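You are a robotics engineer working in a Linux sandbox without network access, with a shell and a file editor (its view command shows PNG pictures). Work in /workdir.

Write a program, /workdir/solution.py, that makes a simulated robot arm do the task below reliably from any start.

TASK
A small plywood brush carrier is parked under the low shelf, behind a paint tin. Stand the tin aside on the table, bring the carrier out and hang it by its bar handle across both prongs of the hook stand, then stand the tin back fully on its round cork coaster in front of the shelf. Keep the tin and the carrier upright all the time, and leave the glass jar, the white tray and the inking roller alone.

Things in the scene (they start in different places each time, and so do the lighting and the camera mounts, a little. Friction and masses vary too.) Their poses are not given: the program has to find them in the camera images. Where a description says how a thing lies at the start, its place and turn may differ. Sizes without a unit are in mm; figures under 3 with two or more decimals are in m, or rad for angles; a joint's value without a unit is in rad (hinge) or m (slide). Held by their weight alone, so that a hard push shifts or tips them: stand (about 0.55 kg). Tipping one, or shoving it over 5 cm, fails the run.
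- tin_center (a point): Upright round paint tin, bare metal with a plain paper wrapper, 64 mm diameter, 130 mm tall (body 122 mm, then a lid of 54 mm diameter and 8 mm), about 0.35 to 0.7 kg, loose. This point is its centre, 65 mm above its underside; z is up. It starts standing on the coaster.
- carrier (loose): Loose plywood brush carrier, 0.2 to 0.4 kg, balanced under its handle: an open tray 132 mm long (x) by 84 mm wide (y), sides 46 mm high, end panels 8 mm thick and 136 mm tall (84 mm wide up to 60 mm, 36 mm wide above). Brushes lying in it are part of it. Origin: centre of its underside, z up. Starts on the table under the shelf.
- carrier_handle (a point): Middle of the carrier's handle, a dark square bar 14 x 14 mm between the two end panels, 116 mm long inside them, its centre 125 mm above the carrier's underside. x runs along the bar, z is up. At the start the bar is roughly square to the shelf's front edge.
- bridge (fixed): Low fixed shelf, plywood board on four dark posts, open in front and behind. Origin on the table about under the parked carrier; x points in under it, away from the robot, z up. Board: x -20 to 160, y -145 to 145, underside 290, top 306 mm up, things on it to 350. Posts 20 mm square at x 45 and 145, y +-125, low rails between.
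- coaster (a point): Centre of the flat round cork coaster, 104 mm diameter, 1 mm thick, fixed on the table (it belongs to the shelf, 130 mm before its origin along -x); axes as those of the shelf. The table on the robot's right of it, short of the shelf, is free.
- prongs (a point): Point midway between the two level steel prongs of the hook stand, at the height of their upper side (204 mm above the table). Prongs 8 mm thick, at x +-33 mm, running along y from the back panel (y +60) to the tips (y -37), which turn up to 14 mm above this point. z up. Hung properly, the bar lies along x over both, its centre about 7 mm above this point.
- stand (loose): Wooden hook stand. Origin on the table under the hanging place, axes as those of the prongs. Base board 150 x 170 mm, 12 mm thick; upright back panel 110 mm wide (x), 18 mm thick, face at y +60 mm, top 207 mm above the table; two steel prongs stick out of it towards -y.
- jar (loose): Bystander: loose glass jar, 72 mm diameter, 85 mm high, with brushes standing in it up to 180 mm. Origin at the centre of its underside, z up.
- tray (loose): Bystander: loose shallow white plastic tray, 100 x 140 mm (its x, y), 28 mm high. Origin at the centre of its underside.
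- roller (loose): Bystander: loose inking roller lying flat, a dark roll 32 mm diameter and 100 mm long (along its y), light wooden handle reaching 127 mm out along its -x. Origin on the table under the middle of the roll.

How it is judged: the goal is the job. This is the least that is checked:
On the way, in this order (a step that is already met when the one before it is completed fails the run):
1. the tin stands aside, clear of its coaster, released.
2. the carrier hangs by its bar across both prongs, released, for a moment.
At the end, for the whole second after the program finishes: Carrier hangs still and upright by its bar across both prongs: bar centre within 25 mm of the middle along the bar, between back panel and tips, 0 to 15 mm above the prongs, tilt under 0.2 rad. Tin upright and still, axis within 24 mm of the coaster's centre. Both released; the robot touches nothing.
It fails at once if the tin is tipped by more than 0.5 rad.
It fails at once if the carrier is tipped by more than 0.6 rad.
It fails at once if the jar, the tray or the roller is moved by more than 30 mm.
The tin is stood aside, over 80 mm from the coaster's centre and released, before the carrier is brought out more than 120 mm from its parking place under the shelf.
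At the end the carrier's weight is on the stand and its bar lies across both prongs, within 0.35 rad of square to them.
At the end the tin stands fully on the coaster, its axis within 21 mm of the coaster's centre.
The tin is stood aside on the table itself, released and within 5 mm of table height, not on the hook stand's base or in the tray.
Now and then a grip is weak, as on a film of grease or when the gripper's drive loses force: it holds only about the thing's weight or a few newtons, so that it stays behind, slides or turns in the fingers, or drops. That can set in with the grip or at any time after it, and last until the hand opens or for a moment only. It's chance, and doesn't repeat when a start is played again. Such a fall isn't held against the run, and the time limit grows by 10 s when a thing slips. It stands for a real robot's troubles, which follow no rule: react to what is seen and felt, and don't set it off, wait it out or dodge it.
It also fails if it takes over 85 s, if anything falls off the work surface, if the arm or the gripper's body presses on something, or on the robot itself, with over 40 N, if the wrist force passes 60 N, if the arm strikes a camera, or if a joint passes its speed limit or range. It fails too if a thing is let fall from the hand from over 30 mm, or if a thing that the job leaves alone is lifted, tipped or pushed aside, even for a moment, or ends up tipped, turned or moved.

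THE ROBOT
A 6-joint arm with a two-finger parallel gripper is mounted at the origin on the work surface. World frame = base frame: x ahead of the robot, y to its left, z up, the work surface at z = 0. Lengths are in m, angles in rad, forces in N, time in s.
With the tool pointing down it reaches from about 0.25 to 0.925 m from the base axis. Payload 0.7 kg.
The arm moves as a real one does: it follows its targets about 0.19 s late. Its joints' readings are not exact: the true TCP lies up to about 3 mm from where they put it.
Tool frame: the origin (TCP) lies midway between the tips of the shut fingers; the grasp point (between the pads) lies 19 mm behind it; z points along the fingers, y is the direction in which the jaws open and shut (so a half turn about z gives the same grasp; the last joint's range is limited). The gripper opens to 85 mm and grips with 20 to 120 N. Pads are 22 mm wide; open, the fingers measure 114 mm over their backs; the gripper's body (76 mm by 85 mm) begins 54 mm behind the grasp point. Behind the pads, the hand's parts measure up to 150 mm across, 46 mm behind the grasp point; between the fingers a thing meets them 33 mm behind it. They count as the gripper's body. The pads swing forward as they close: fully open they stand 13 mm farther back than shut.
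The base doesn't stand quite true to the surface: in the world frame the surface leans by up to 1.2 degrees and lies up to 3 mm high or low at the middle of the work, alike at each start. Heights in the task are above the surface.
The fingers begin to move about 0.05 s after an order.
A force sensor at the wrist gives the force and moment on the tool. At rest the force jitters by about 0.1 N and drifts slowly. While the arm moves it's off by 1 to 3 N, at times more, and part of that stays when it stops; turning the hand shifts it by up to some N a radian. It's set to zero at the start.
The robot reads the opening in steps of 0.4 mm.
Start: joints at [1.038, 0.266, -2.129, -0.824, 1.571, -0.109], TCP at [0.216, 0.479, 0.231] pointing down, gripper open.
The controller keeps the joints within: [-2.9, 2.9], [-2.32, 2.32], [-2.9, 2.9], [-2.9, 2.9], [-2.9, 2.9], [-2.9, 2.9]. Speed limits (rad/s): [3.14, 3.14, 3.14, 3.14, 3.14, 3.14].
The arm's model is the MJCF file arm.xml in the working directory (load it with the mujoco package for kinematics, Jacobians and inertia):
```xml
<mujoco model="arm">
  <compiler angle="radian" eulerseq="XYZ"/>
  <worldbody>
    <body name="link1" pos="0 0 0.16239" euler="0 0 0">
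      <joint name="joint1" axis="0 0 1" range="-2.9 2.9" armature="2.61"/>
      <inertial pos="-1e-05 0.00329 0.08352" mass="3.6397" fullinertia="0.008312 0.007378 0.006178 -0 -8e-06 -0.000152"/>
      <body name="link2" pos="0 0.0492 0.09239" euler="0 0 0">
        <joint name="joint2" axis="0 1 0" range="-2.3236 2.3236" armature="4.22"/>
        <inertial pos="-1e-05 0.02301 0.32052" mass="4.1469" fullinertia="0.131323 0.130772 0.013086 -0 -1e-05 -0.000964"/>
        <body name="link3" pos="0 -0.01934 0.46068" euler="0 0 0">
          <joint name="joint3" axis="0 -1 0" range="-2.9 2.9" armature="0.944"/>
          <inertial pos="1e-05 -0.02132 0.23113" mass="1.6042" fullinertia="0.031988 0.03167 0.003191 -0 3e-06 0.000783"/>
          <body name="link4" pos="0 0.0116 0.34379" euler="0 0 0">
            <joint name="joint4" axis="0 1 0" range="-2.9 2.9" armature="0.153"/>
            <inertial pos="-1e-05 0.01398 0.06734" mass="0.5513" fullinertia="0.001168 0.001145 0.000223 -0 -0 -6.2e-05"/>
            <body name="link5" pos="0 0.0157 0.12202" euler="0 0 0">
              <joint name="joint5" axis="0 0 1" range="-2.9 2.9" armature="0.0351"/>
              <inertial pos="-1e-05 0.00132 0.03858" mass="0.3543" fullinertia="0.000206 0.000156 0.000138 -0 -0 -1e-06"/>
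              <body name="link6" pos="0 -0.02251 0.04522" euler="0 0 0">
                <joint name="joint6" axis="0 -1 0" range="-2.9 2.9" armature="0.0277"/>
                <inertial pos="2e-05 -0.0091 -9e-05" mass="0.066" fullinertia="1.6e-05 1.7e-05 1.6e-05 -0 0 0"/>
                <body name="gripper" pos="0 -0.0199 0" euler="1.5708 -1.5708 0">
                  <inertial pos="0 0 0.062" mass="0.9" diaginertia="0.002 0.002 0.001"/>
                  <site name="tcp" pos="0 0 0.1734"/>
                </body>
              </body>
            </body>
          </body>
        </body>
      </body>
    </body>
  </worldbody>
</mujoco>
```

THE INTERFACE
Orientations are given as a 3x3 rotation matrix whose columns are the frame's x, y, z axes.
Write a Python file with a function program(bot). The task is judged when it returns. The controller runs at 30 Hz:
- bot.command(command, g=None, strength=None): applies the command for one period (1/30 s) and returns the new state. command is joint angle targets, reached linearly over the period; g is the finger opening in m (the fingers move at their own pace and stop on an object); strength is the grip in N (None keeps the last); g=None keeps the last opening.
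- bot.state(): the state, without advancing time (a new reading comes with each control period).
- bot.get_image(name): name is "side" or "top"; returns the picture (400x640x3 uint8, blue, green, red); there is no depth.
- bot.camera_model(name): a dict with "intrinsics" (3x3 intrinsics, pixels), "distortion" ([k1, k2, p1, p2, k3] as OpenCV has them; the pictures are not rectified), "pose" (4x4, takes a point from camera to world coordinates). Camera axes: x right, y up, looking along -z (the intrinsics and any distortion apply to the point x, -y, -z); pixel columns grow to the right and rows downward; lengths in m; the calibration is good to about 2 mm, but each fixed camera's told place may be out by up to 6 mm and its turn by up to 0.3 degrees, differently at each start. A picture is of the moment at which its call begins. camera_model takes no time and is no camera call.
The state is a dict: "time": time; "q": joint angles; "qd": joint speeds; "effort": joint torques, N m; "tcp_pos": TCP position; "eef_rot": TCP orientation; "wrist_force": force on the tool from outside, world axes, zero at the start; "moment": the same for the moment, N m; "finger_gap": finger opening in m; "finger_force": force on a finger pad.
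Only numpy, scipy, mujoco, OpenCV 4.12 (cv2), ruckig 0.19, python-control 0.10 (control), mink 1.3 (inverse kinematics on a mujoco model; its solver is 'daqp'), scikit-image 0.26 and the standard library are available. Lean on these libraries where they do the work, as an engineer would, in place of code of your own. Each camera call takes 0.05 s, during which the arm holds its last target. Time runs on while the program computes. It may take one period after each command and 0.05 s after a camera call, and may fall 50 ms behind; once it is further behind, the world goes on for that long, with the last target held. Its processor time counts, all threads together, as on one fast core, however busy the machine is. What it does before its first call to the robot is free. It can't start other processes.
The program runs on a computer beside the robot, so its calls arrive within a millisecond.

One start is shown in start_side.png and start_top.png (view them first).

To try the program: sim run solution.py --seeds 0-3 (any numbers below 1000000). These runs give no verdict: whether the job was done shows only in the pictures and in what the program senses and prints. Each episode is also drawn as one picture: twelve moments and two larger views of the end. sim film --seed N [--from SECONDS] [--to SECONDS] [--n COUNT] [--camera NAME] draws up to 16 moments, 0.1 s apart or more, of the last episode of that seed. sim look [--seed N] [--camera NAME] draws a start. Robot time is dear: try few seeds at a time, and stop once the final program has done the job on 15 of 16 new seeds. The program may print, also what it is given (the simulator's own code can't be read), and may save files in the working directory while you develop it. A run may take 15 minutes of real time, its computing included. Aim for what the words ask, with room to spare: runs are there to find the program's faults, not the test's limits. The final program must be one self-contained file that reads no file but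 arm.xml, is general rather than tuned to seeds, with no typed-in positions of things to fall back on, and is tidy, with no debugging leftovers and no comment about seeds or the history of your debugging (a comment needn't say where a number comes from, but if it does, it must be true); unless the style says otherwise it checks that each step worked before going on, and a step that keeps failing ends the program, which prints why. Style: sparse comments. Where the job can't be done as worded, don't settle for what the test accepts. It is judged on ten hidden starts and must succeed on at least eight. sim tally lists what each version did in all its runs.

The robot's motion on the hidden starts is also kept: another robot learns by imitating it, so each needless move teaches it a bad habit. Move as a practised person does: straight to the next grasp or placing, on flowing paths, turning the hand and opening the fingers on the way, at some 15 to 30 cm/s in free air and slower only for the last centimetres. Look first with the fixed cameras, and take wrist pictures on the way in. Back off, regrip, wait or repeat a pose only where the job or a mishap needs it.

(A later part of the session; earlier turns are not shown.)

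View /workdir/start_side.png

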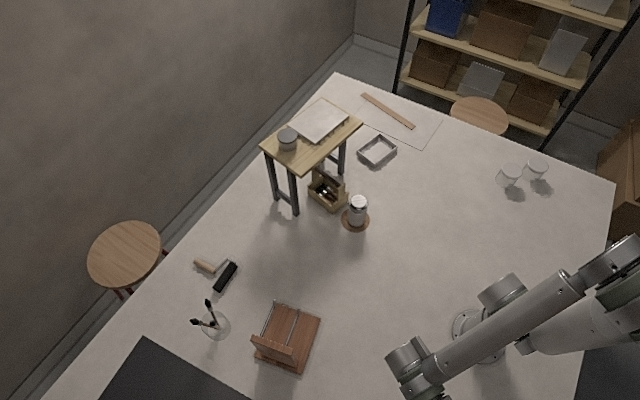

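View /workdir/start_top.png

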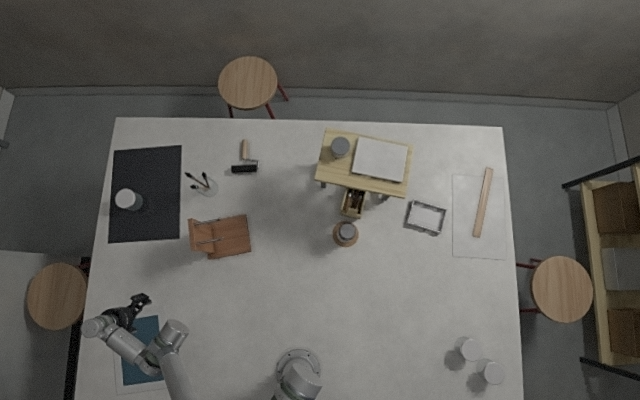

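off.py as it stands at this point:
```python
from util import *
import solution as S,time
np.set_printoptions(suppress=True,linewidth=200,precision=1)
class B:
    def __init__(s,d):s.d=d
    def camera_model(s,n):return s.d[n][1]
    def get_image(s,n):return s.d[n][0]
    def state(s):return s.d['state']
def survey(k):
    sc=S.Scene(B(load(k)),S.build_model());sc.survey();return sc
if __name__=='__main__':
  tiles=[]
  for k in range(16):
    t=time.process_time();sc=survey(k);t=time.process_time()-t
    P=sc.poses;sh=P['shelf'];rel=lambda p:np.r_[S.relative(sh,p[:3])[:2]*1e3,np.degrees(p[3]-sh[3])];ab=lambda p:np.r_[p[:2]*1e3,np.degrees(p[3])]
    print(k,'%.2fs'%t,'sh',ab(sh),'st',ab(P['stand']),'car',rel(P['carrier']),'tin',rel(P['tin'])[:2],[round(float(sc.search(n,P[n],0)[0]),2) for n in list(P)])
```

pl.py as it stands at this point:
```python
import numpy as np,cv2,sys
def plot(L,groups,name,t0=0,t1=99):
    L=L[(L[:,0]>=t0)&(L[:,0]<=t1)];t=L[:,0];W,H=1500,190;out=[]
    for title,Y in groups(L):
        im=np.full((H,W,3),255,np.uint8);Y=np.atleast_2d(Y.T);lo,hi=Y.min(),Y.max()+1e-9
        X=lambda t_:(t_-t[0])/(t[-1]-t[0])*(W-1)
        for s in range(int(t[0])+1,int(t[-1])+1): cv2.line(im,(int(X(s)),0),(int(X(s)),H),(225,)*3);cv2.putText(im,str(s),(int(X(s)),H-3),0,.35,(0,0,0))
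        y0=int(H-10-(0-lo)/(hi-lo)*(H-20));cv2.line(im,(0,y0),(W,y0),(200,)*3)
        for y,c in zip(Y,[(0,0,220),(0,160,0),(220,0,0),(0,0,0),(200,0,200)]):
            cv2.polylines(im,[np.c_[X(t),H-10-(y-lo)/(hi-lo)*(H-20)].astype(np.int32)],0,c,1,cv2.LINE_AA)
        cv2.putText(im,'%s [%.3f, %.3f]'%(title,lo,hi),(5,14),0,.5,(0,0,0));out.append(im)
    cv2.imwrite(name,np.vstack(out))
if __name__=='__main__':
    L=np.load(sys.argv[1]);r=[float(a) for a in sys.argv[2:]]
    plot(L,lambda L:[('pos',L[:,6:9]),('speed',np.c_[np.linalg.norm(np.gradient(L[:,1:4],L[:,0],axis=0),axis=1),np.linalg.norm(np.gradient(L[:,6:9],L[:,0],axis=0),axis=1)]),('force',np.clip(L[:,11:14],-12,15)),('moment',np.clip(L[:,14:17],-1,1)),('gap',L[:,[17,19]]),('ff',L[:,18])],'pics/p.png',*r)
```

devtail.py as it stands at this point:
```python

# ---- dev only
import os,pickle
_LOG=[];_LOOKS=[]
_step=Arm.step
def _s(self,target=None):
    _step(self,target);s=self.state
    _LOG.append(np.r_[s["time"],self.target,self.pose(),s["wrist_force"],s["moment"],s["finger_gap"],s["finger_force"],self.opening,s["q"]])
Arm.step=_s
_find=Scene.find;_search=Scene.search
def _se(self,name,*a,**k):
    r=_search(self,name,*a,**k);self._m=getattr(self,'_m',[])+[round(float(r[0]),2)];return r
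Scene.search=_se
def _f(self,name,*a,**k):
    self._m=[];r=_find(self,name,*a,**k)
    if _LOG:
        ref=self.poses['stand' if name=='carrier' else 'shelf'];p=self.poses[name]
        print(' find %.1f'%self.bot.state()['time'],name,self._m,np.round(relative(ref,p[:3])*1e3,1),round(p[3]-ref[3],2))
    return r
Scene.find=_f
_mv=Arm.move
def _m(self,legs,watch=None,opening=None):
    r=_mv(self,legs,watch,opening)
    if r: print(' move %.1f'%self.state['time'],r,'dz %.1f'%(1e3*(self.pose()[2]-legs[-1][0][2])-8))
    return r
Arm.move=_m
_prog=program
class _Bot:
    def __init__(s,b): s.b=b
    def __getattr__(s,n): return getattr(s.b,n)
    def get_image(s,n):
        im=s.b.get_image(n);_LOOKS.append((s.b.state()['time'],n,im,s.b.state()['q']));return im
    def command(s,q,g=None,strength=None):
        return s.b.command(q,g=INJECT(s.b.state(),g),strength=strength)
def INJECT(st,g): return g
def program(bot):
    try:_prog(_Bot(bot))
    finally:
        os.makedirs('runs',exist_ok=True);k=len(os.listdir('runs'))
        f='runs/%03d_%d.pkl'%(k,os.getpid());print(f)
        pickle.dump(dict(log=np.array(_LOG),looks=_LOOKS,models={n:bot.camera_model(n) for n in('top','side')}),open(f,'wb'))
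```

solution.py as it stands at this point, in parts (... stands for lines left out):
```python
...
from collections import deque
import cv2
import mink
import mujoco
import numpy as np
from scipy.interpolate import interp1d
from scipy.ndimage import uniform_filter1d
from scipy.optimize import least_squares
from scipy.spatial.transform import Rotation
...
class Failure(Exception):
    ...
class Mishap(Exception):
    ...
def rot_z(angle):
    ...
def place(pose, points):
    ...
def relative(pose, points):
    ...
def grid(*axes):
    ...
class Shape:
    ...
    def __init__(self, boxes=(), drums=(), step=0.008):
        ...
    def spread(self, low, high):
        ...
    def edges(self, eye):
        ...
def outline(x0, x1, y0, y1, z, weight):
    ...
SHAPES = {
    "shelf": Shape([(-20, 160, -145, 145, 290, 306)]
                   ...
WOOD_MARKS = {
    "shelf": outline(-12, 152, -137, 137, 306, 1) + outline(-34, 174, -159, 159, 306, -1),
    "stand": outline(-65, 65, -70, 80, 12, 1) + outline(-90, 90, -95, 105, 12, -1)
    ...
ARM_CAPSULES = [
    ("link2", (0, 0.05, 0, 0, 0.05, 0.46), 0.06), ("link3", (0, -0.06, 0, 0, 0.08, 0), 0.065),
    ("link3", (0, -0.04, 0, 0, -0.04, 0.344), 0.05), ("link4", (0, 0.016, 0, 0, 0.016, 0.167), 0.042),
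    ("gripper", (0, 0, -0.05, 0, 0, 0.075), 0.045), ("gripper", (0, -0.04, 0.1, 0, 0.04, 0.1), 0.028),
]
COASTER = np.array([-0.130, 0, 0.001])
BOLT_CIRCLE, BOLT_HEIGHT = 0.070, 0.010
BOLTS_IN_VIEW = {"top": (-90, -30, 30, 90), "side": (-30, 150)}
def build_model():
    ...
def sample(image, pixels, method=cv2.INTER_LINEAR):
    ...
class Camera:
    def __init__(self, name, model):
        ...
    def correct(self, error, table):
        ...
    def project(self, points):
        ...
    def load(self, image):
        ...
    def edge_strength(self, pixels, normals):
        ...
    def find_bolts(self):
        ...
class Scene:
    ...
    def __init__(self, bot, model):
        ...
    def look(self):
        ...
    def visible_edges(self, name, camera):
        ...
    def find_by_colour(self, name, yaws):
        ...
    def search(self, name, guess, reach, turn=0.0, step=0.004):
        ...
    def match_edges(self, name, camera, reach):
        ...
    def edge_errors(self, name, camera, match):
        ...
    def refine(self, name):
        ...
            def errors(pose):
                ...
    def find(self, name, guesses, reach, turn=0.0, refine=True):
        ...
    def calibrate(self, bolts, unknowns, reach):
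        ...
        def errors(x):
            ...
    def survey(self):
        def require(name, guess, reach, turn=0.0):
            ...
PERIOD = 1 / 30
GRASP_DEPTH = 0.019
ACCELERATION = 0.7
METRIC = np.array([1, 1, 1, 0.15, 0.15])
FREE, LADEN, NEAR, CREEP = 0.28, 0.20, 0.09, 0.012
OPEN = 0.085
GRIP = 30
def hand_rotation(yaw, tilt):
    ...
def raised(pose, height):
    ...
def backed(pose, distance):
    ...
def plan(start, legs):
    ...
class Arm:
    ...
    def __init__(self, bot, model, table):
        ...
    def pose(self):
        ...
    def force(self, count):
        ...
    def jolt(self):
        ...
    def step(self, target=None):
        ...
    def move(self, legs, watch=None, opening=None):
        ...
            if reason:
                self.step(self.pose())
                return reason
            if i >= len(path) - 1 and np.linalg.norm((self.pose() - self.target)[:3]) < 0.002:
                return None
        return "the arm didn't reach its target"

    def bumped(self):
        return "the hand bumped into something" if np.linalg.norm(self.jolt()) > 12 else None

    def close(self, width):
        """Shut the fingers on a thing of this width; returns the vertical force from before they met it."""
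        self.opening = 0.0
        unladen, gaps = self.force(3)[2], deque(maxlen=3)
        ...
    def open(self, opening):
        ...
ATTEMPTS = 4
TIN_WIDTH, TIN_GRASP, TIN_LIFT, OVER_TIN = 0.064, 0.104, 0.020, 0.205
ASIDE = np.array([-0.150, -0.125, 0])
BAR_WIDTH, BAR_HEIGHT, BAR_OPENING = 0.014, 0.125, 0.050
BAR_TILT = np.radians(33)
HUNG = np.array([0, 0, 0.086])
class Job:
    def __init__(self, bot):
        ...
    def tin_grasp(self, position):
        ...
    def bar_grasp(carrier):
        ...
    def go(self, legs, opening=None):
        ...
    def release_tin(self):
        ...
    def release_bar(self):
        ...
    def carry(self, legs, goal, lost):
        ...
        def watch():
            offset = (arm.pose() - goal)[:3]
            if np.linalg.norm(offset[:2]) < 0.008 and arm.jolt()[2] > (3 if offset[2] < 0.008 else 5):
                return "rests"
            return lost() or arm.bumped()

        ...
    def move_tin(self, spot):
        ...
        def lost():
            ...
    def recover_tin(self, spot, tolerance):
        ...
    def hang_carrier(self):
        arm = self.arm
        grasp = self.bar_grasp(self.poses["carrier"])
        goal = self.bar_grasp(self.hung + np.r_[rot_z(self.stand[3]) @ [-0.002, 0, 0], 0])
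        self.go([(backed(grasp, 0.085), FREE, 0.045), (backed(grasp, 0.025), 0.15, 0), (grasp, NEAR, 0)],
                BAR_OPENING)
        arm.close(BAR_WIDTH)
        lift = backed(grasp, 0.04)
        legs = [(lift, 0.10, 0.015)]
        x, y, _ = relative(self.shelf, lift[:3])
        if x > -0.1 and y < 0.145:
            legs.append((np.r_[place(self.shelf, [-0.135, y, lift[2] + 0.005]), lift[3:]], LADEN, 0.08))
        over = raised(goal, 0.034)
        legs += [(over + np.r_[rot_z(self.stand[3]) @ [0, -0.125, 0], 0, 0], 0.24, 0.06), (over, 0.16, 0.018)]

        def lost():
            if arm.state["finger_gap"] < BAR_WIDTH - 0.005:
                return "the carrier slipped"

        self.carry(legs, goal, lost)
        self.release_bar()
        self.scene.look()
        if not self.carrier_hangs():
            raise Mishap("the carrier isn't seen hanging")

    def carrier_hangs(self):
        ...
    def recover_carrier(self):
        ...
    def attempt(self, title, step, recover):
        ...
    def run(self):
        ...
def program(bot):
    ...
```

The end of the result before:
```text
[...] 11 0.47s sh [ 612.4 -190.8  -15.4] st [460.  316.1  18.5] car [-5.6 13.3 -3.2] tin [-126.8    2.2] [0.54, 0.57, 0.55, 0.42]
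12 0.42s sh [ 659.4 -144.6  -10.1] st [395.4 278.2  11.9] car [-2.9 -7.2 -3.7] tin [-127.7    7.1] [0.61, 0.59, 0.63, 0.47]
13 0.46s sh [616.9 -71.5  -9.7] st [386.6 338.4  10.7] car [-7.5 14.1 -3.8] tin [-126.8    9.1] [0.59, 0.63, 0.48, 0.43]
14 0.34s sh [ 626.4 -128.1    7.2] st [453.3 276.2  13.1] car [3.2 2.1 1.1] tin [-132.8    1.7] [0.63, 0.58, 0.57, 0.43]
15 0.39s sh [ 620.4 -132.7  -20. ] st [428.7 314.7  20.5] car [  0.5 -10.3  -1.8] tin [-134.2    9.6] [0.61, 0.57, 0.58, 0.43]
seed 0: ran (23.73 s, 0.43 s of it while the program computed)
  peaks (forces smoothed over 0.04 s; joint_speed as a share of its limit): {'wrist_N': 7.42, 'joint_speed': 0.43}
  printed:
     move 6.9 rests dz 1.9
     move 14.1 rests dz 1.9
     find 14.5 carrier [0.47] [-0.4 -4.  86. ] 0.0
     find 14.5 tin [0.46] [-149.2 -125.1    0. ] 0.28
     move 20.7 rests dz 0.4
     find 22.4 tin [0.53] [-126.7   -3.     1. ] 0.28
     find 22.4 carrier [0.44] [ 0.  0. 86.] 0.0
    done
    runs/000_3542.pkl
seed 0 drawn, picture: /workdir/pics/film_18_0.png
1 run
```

```bash
cd /workdir; sed -i "s/L=np.load(sys.argv\[1\])/import pickle,glob;L=pickle.load(open(glob.glob('runs\/%03d_*'%int(sys.argv[1]))[0],'rb'))['log']/" pl.py; python pl.py 0; sim film --seed 0 --from 8 --to 15.5 --n 12 --camera side
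```

View /workdir/pics/p.png

View /workdir/pics/film_18_0.png

```text
picture: /workdir/pics/part_0_0.png
```

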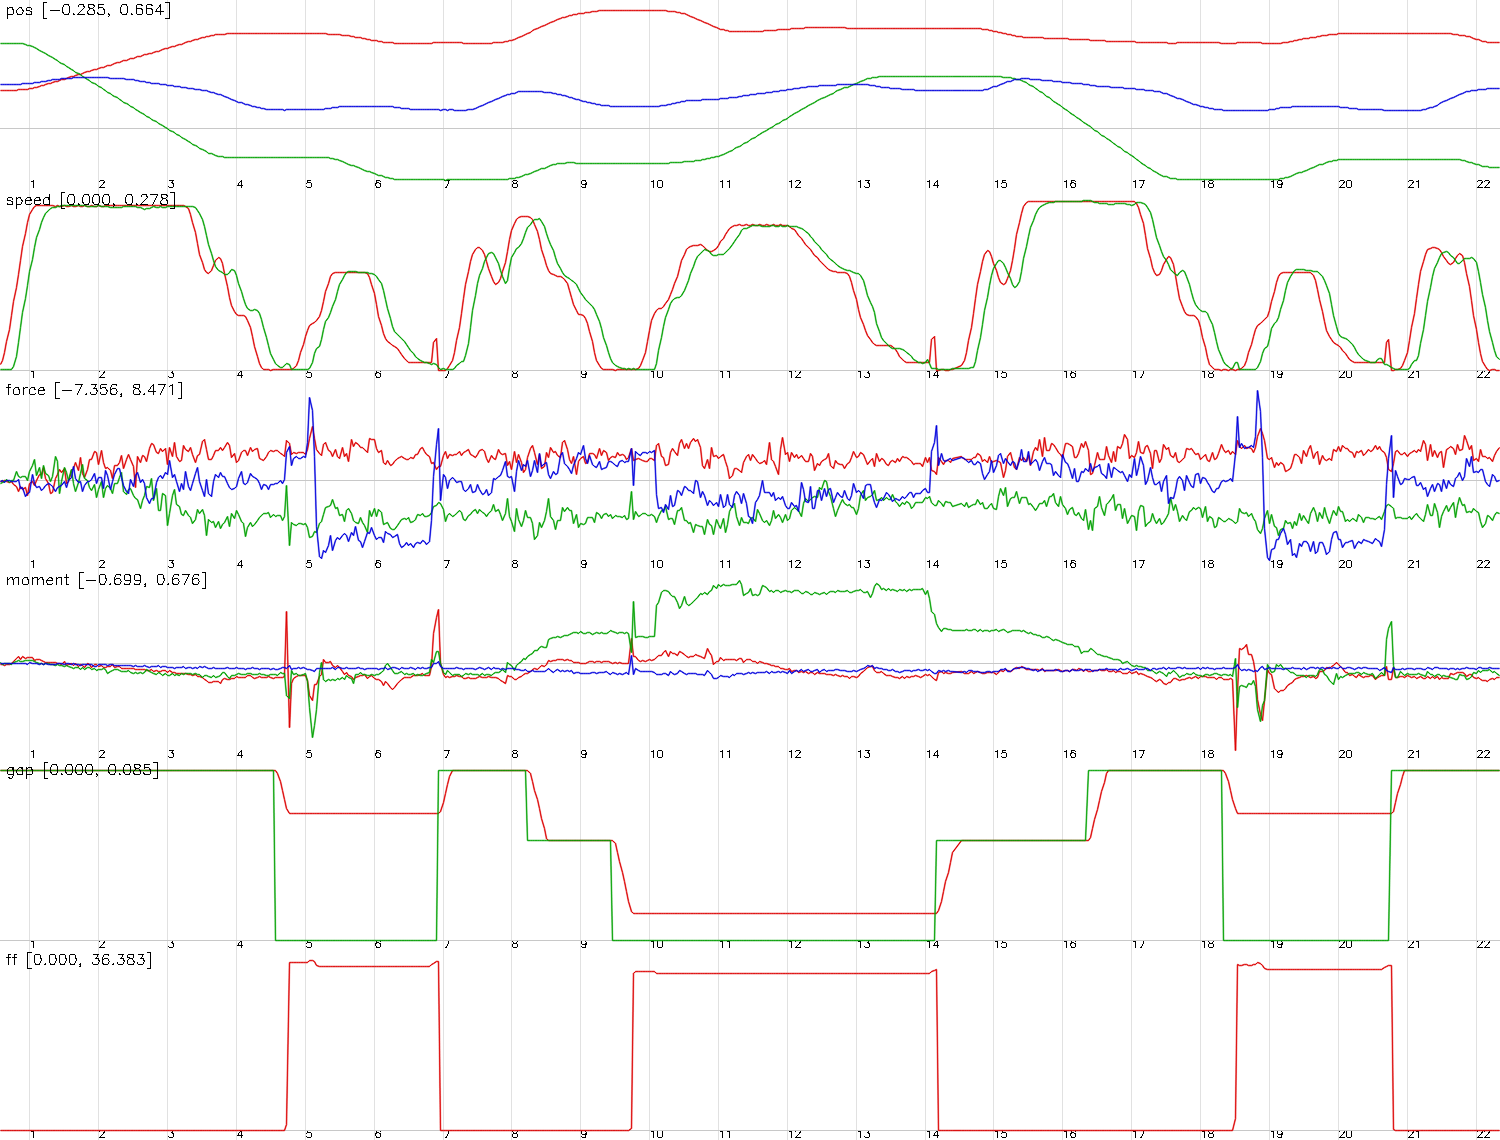

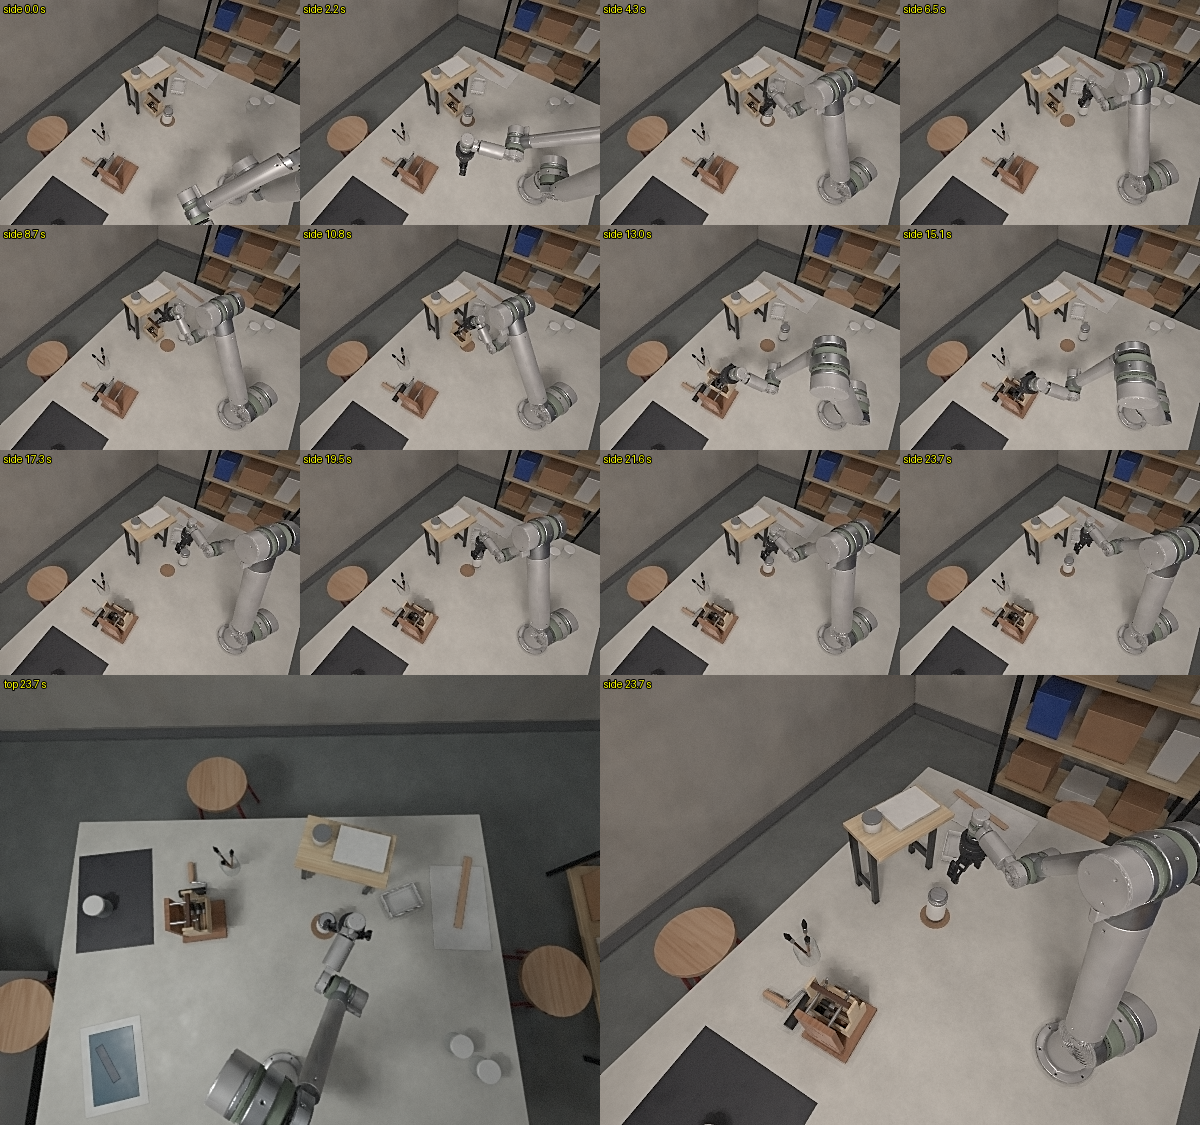

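```bash
cd /workdir; cat > clear.py <<'E'
import solution as S,numpy as np,mujoco,cv2,sys
from off import *
G=mujoco.mjtGeom
def cmodel():
    sp=mujoco.MjSpec.from_file('arm.xml');g=sp.body('gripper');gp=.1734-.019
    g.add_geom(name='body',type=G.mjGEOM_BOX,pos=[0,0,(gp-.054)/2],size=[.038,.0425,(gp-.054)/2])
    g.add_geom(name='knuck',type=G.mjGEOM_BOX,pos=[0,0,gp-.052],size=[.02,.075,.019])
    g.add_geom(name='wrist',type=G.mjGEOM_CYLINDER,fromto=[0,0,0,0,0,-.09],size=[.04,0,0])
    sp.body('link4').add_geom(name='l4',type=G.mjGEOM_CAPSULE,fromto=[0,.016,0,0,.016,.167],size=[.045,0,0])
    sp.body('link3').add_geom(name='l3',type=G.mjGEOM_CAPSULE,fromto=[0,-.03,0,0,-.03,.344],size=[.05,0,0])
    for s in 'ab': g.add_geom(name='f'+s,type=G.mjGEOM_BOX,pos=[0,.05,gp-.007],size=[.011,.007,.026])
    for n,sh in S.SHAPES.items():
        b=sp.worldbody.add_body(name=n,mocap=True);bx=list(sh.boxes)
        if n=='stand': bx+=[np.array(v).reshape(3,2)/1e3 for x in(-33,33) for v in ([x-4,x+4,-37,60,196,204],[x-4,x+4,-41,-33,196,218])]
        if n=='shelf': bx+=[np.array([20,160,-145,145,306,350]).reshape(3,2)/1e3]
        for box in bx:b.add_geom(type=G.mjGEOM_BOX,pos=box.mean(1),size=np.ptp(box,axis=1)/2)
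        for x,y,r,z0,z1 in sh.drums:
            if n!='shelf': b.add_geom(type=G.mjGEOM_CYLINDER,fromto=[x,y,z0,x,y,z1],size=[r,0,0])
    return sp.compile()
M=cmodel();D=mujoco.MjData(M)
class FB:
    def __init__(s): s.q=np.array([1.038,0.266,-2.129,-0.824,1.571,-0.109]);s.gap=.085;s.t=0;s.held=None;s.rec=[]
    def state(s):
        D.qpos[:]=s.q;mujoco.mj_kinematics(M,D)
        return dict(time=s.t,q=s.q,tcp_pos=D.site_xpos[0].copy(),eef_rot=D.site_xmat[0].reshape(3,3).copy(),finger_gap=s.gap,moment=np.zeros(3),wrist_force=np.array([0,0,-5. if s.held else 0])+getattr(s,'push',0))
    def command(s,q,g,strength):
        s.q=np.array(q);s.t+=1/30;s.gap+=np.clip(g-s.gap,-.005,.005);j=s.job;j.arm.state=s.state();p=j.arm.pose();s.push=0
        if g==0:
            n='carrier' if p[4]>.3 else 'tin';w=.014 if n=='carrier' else .064
            if s.gap<=w:
                s.gap=w
                if not s.held:s.held=n;s.off=(s.T[n][:3]-p[:3])@S.rot_z(p[3]);s.dy=s.T[n][3]-p[3]
        else:s.held=None
        if s.held:
            s.T[s.held]=np.r_[p[:3]+S.rot_z(p[3])@s.off,p[3]+s.dy]
            c=s.T[s.held]
            if (s.held=='tin' and c[2]<-.0005) or (s.held=='carrier' and c[2]<.086 and np.linalg.norm(c[:2]-s.T['stand'][:2])<.01): s.push=np.array([0,0,10.])
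        s.rec.append((s.q,s.gap,s.held,{k:v.copy() for k,v in s.T.items()},p));return s.state()
def simulate(P):
    b=FB();b.T={k:v.copy() for k,v in P.items()}
    class Sc:
        def __init__(s,*a):s.poses={k:v.copy() for k,v in P.items()};s.table=np.eye(4)
        def survey(s):pass
        def look(s):pass
        def find(s,n,*a,**k):s.poses[n]=b.T[n].copy();return True
    old=S.Scene;S.Scene=Sc;b.job=S.Job(b);S.Scene=old;b.job.run();return b
def clearances(b):
    out={};gs=lambda n:[i for i in range(M.ngeom) if M.geom_bodyid[i]==M.body(n).id]
    for q,gap,held,T,p in b.rec[::2]:
        D.qpos[:]=q
        for s,sg in(('fa',1),('fb',-1)):M.geom(s).pos[1]=sg*(gap/2+.007)
        for i,n in enumerate(S.SHAPES):D.mocap_pos[i]=T[n][:3];D.mocap_quat[i]=np.cos(T[n][3]/2),0,0,np.sin(T[n][3]/2)
        mujoco.mj_kinematics(M,D)
        pairs=[(a,[M.geom(a).id],n) for a in('body','knuck','wrist','l4','l3','fa','fb') for n in S.SHAPES if not(a[0]=='f' and n in('tin','carrier') and np.linalg.norm(p[:2]-T[n][:2])<.012)]
        if held: pairs+=[(held,gs(held),n) for n in S.SHAPES if n!=held and not(n=='stand' and np.linalg.norm(T[held][:2]-T[n][:2])<.012)]
        for a,A,n in pairs:
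            out[a,n]=min(out.get((a,n),1),min(mujoco.mj_geomDistance(M,D,i,j,.1,None) for i in A for j in gs(n)))
    return out
if __name__=='__main__':
  rng=np.random.default_rng(0);U=rng.uniform;W={};qs=[]
  for k in range(40):
    y=U(-.25,-.02);sh=np.array([U(.6,.69),y,0,np.arctan2(y,.65)*.7+U(-.22,.22)]);st=np.array([U(.37,.57),U(.26,.39),0,U(.05,.42)])
    P=dict(shelf=sh,stand=st,tin=np.r_[S.place(sh,S.COASTER+[U(-.01,.01),U(-.01,.01),0]),0],carrier=np.r_[S.place(sh,[U(-.01,.01),U(-.015,.015),0]),sh[3]+U(-.08,.08)])
    b=simulate(P);q=np.array([r[0] for r in b.rec]);qs.append(np.r_[np.abs(q).max(0),np.abs(np.diff(q,axis=0)).max()*30])
    for kk,v in clearances(b).items():W.setdefault(kk,[]).append(v*1e3)
  for kk,v in W.items():
    if min(v)<45:print(kk,np.sort(v)[[0,1,2,20]])
  print(np.max(qs,0).round(2).tolist())
  tiles=[]
  for k in range(16):
    sc=survey(k);b=simulate(sc.poses);c=sc.cameras[0];im=cv2.resize(load(k)['top'][0],None,fx=2,fy=2,interpolation=cv2.INTER_CUBIC)
    for r in b.rec[::4]:
        if r[2]:
            h=[.066,.042] if r[2]=='carrier' else [.032,.032];P=S.place(r[3][r[2]],np.array([[1,1,0],[1,-1,0],[-1,-1,0],[-1,1,0]])*[*h,0]);P[:,2]=0
            cv2.polylines(im,[np.int32(c.project(P)*2)],1,(0,255,0))
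    tiles.append(im[260:600,370:870][::1])
  cv2.imwrite('pics/a.png',cv2.resize(np.vstack([np.hstack(tiles[i*4:i*4+4]) for i in range(4)]),None,fx=.85,fy=.85,interpolation=cv2.INTER_AREA))
E
OMP_NUM_THREADS=1 python clear.py
```

View /workdir/pics/a.png

```text
('body', 'shelf') [0. 0. 0. 0.]
('body', 'stand') [0. 0. 0. 0.]
('body', 'carrier') [-15.3   0.    0.    0. ]
('body', 'tin') [28. 28. 28. 28.]
('knuck', 'shelf') [0. 0. 0. 0.]
('knuck', 'stand') [0. 0. 0. 0.]
('knuck', 'carrier') [-22.7   0.    0.    0. ]
('knuck', 'tin') [7. 7. 7. 7.]
('wrist', 'shelf') [24.8 24.8 25.4 32.7]
('l4', 'shelf') [33.3 33.4 34.2 42.3]
('fa', 'shelf') [ 0.  60.7 63.1 71.4]
('fa', 'stand') [0. 0. 0. 0.]
('fa', 'carrier') [ 0.  0.  0. 18.]
('fb', 'stand') [-32.4   0.    0.    0. ]
('fb', 'carrier') [0. 0. 0. 0.]
('tin', 'carrier') [15.4 16.4 19.7 34. ]
('carrier', 'shelf') [0. 0. 0. 0.]
('carrier', 'stand') [0. 0. 0. 0.]
('carrier', 'tin') [34.7 36.5 37.6 53.7]
[1.04, 0.93, 2.77, 2.51, 1.87, 0.67, 1.68]
```

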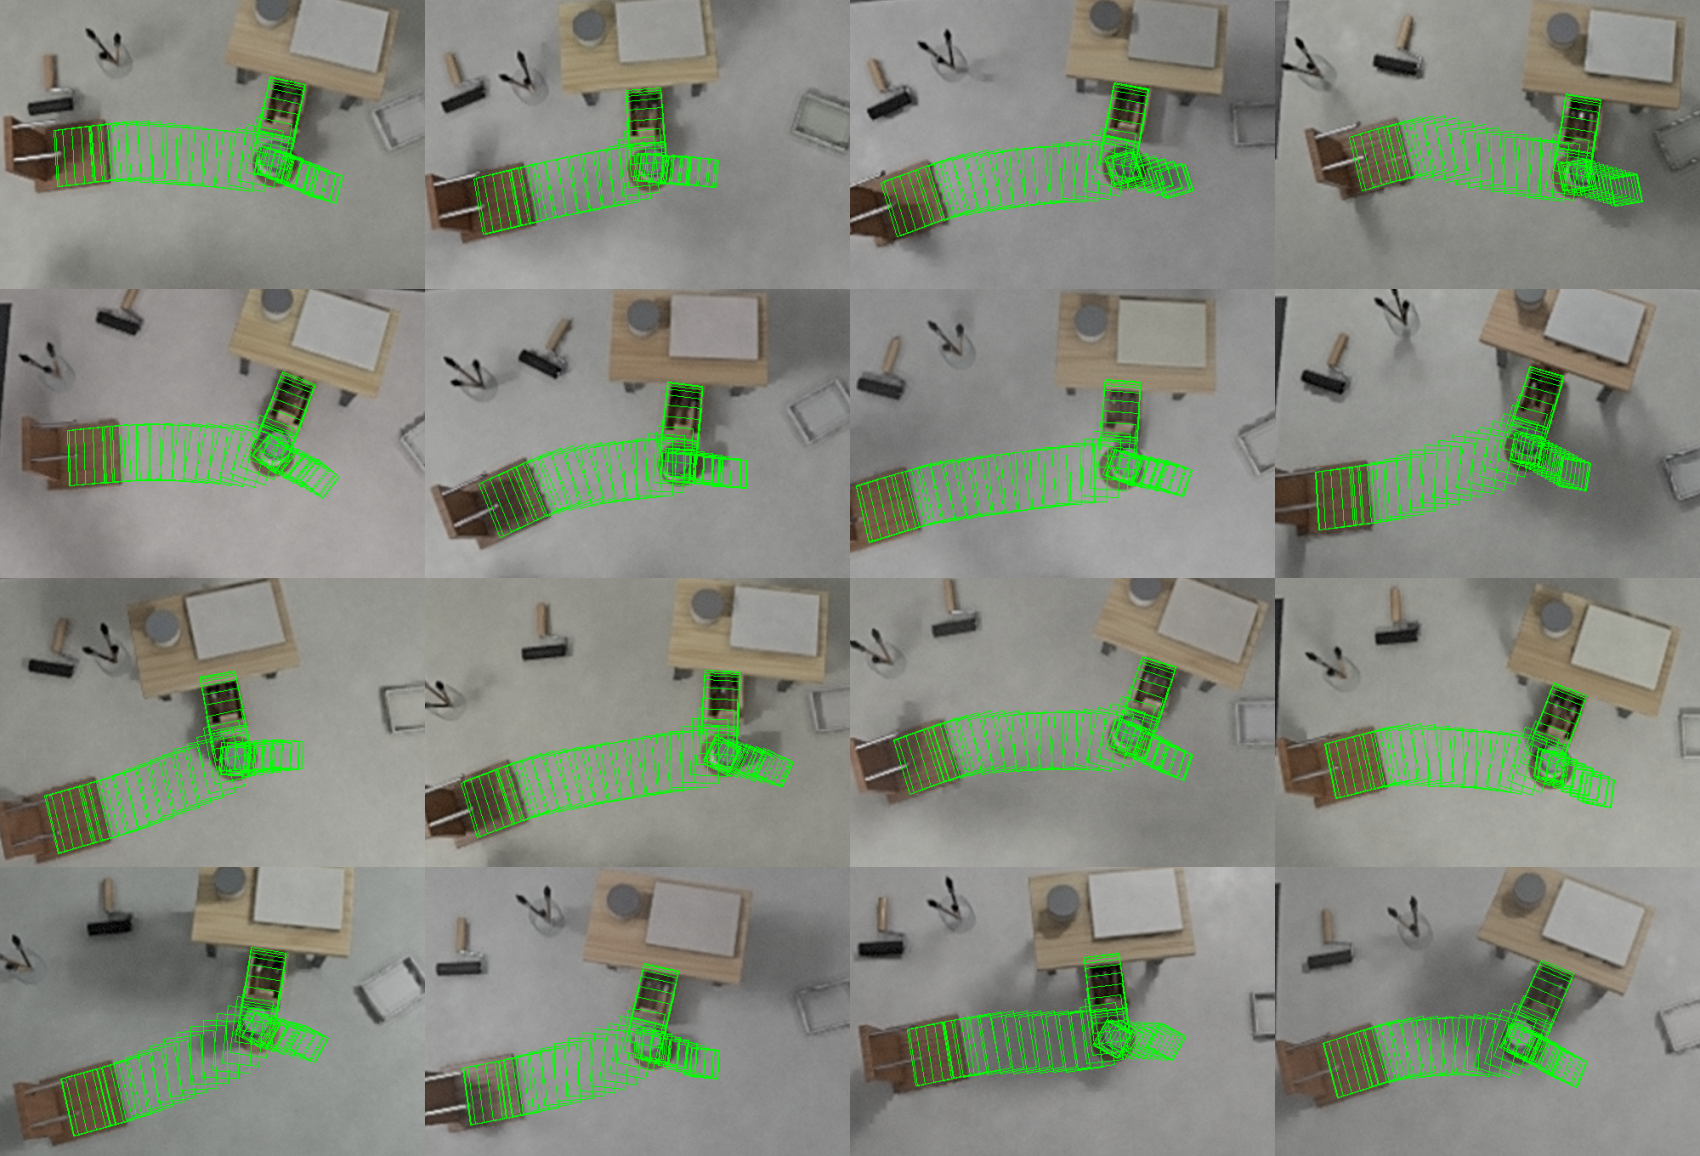

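```bash
cd /workdir; python - <<'E'
s=open('clear.py').read()
s=s.replace("def clearances(b):",'''_u=S.grid(*[np.linspace(-1,1,13)]*3);_u=_u[(np.abs(_u)>.99).sum(1)>=2]
def gd(i,j):
    if M.geom_type[i]!=6 or M.geom_type[j]!=6: return mujoco.mj_geomDistance(M,D,i,j,.1,None)
    if np.linalg.norm(D.geom_xpos[i]-D.geom_xpos[j])-M.geom_rbound[i]-M.geom_rbound[j]>.05:return .1
    r=[]
    for a,b in((i,j),(j,i)):
        p=((_u*M.geom_size[a])@D.geom_xmat[a].reshape(3,3).T+D.geom_xpos[a]-D.geom_xpos[b])@D.geom_xmat[b].reshape(3,3)
        q=np.abs(p)-M.geom_size[b];r.append((np.linalg.norm(np.maximum(q,0),axis=1)+np.minimum(q.max(1),0)).min())
    return min(r)
def clearances(b):''').replace("min(mujoco.mj_geomDistance(M,D,i,j,.1,None) for","min(gd(i,j) for").replace("b.rec[::2]","b.rec[::3]")
s=s.replace("    for kk,v in clearances","    i=np.abs(q[:,2]).argmax()\n    if abs(q[i,2])>2.65:print(i/30,q[i].round(2).tolist(),b.rec[i][4].round(2).tolist())\n    for kk,v in clearances").replace("  tiles=[]","  sys.exit()\n  tiles=[]")
open('clear.py','w').write(s)
E
OMP_NUM_THREADS=1 python clear.py
```

```text
14.2 [0.27, 0.16, -2.69, -1.64, 1.52, 0.14] [0.37, 0.15, 0.25, 0.13, 0.36]
14.4 [0.2, 0.21, -2.7, -1.79, 1.54, 0.05] [0.39, 0.13, 0.27, 0.14, 0.45]
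14.866666666666667 [0.27, 0.21, -2.67, -1.73, 1.55, 0.05] [0.39, 0.16, 0.26, 0.22, 0.42]
10.2 [-0.02, 0.71, -2.77, -2.48, 1.64, -0.1] [0.43, 0.06, 0.21, 0.1, 0.58]
11.033333333333333 [-0.0, 0.64, -2.75, -2.39, 1.64, -0.1] [0.44, 0.07, 0.22, 0.12, 0.58]
11.0 [0.11, 0.61, -2.7, -2.32, 1.54, 0.04] [0.45, 0.1, 0.22, 0.06, 0.58]
10.066666666666666 [0.15, 0.66, -2.74, -2.4, 1.49, 0.12] [0.43, 0.11, 0.21, 0.01, 0.58]
9.666666666666666 [0.1, 0.7, -2.69, -2.39, 1.51, 0.09] [0.45, 0.09, 0.2, -0.0, 0.58]
10.7 [0.08, 0.61, -2.73, -2.35, 1.58, -0.01] [0.44, 0.1, 0.22, 0.1, 0.58]
10.733333333333333 [0.13, 0.6, -2.75, -2.36, 1.51, 0.1] [0.43, 0.1, 0.22, 0.01, 0.58]
11.033333333333333 [0.2, 0.55, -2.74, -2.29, 1.47, 0.15] [0.42, 0.13, 0.23, 0.02, 0.58]
13.066666666666666 [0.38, 0.21, -2.75, -1.86, 1.54, 0.06] [0.35, 0.19, 0.27, 0.31, 0.48]
10.166666666666666 [0.06, 0.66, -2.67, -2.33, 1.52, 0.07] [0.46, 0.08, 0.21, -0.03, 0.58]
('body', 'shelf') [24.1 24.8 25.6 32.5]
('body', 'stand') [30.7 30.7 30.7 30.9]
('body', 'carrier') [15.3 15.3 15.3 15.3]
('body', 'tin') [28. 28. 28. 28.]
('knuck', 'shelf') [13.3 35.9 36.8 48.3]
('knuck', 'stand') [11.1 11.1 11.1 11.3]
('knuck', 'carrier') [11.5 11.5 11.5 11.5]
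('knuck', 'tin') [7. 7. 7. 7.]
('wrist', 'shelf') [24.8 24.8 25.4 32.7]
('l4', 'shelf') [33.3 33.4 34.2 42.3]
('fa', 'stand') [7.6 7.6 7.6 7.7]
('fa', 'carrier') [18. 18. 18. 18.]
('fb', 'stand') [12.5 12.5 12.5 12.5]
('fb', 'carrier') [18. 18. 18. 18.]
('tin', 'carrier') [15.4 16.4 19.7 34. ]
('carrier', 'shelf') [29.5 48.6 54.8 62.9]
('carrier', 'stand') [19. 19. 19. 19.]
('carrier', 'tin') [34.8 36.3 37.6 53.8]
[1.04, 0.93, 2.77, 2.51, 1.87, 0.67, 1.68]
```

```bash
cd /workdir; python - <<'E'
s=open('solution.py').read()
s=s.replace("goal = self.bar_grasp(self.hung + np.r_[rot_z(self.stand[3]) @ [-0.002, 0, 0], 0])","goal = self.bar_grasp(self.hung)")
s=s.replace('''    def bumped(self):
        return "the hand bumped into something" if np.linalg.norm(self.jolt()) > 12 else None''','''    def bumped(self, limit=12):
        return "the hand bumped into something" if np.linalg.norm(self.jolt()) > limit else None''').replace("lost() or arm.bumped()","lost() or arm.bumped(22)")
open('solution.py','w').write(s)
s=open('devtail.py').read()
s=s.replace('self.opening,s["q"]]','self.opening,s["q"],s["effort"]]')
open('devtail.py','w').write(s)
E
cat solution.py devtail.py > dev.py; sim run dev.py --seeds 8,12,13,3,9,6
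```

```text
seed 8: ran (23.09 s, 0.39 s of it while the program computed)
  peaks (forces smoothed over 0.04 s; joint_speed as a share of its limit): {'wrist_N': 6.82, 'joint_speed': 0.48}
  printed:
     move 6.4 rests dz 2.2
     move 13.5 rests dz -0.2
     find 13.9 carrier [0.45] [ 0.  0. 86.] 0.0
     find 13.9 tin [0.48] [-147.9 -128.5    0. ] -0.12
     move 20.1 rests dz -0.3
     find 21.8 tin [0.55] [-128.7   -2.9    1. ] -0.12
     find 21.8 carrier [0.41] [ 3.9 -0.8 86. ] 0.0
    done
    runs/003_4995.pkl
seed 12: ran (23.46 s, 0.53 s of it while the program computed)
  peaks (forces smoothed over 0.04 s; joint_speed as a share of its limit): {'wrist_N': 7.37, 'joint_speed': 0.48}
  printed:
     move 6.8 rests dz 2.1
     move 14.0 rests dz 0.5
     find 14.3 carrier [0.5] [ 0.  0. 86.] 0.0
     find 14.3 tin [0.54] [-148.  -125.9    0. ] 0.18
     move 20.5 rests dz -0.2
     find 22.2 tin [0.58] [-128.2   -0.4    1. ] 0.18
     find 22.2 carrier [0.5] [ 0.  0. 86.] 0.0
    done
    runs/002_4999.pkl
seed 13: ran (27.17 s, 0.6 s of it while the program computed)
  peaks (forces smoothed over 0.04 s; joint_speed as a share of its limit): {'wrist_N': 8.75, 'joint_speed': 0.48}
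  printed:
     move 6.5 rests dz 1.9
     move 10.1 the carrier slipped dz -59.7
    10.1 s, hanging the carrier: the carrier slipped
     find 11.9 carrier [0.42] [ 141.3 -428.     0. ] -0.42
     move 17.7 rests dz 1.2
     find 18.1 carrier [0.43] [ 3.9 -0.7 86. ] 0.0
     find 18.1 tin [0.42] [-148.2 -123.3    0. ] 0.17
     move 24.2 rests dz 0.3
     find 25.9 tin [0.5] [-128.8   -1.3    1. ] 0.17
     find 25.9 carrier [0.44] [ 3.9 -0.7 86. ] 0.0
    done
    runs/004_4996.pkl
seed 3: ran (23.69 s, 0.49 s of it while the program computed)
  peaks (forces smoothed over 0.04 s; joint_speed as a share of its limit): {'wrist_N': 8.27, 'joint_speed': 0.49}
  printed:
     move 7.0 rests dz 1.2
     move 14.2 rests dz 3.2
     find 14.6 carrier [0.47] [ 0.  0. 86.] 0.0
     find 14.6 tin [0.39] [-153.7 -124.8    0. ] 0.04
     move 20.7 rests dz 1.2
     find 22.4 tin [0.51] [-123.1   -3.3    1. ] 0.04
     find 22.4 carrier [0.47] [ 3.7 -1.4 86. ] 0.0
    done
    runs/001_4997.pkl
seed 9: ran (23.93 s, 0.5 s of it while the program computed)
  peaks (forces smoothed over 0.04 s; joint_speed as a share of its limit): {'wrist_N': 23.7, 'joint_speed': 0.44}
  printed:
     move 7.0 rests dz 1.6
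     move 14.6 rests dz 2.0
     find 15.0 carrier [0.47] [ 3.8 -1.3 86. ] 0.0
     find 15.0 tin [0.44] [-145.9 -128.3    0. ] 0.16
     move 21.0 rests dz 13.5
     find 22.6 tin [0.51] [-128.2   -3.5    1. ] 0.16
     find 22.6 carrier [0.45] [ 3.8 -1.3 86. ] 0.0
    done
    runs/006_6110.pkl
seed 6: ran (24.3 s, 0.43 s of it while the program computed)
  peaks (forces smoothed over 0.04 s; joint_speed as a share of its limit): {'wrist_N': 7.7, 'joint_speed': 0.46}
  printed:
     move 6.8 rests dz 1.5
     move 14.3 rests dz 4.0
     find 14.7 carrier [0.45] [ 3.8 -1.3 86. ] 0.0
     find 14.7 tin [0.48] [-150.7 -126.6    0. ] 0.03
     move 21.3 rests dz 0.5
     find 23.0 tin [0.52] [-126.7   -2.4    1. ] 0.03
     find 23.0 carrier [0.46] [ 3.8 -1.3 86. ] 0.0
    done
    runs/005_6160.pkl
seed 3 drawn, picture: /workdir/pics/film_24_3.png
seed 6 drawn, picture: /workdir/pics/film_24_6.png
seed 8 drawn, picture: /workdir/pics/film_24_8.png
seed 9 drawn, picture: /workdir/pics/film_24_9.png
seed 12 drawn, picture: /workdir/pics/film_24_12.png
seed 13 drawn, picture: /workdir/pics/film_24_13.png
6 run
```

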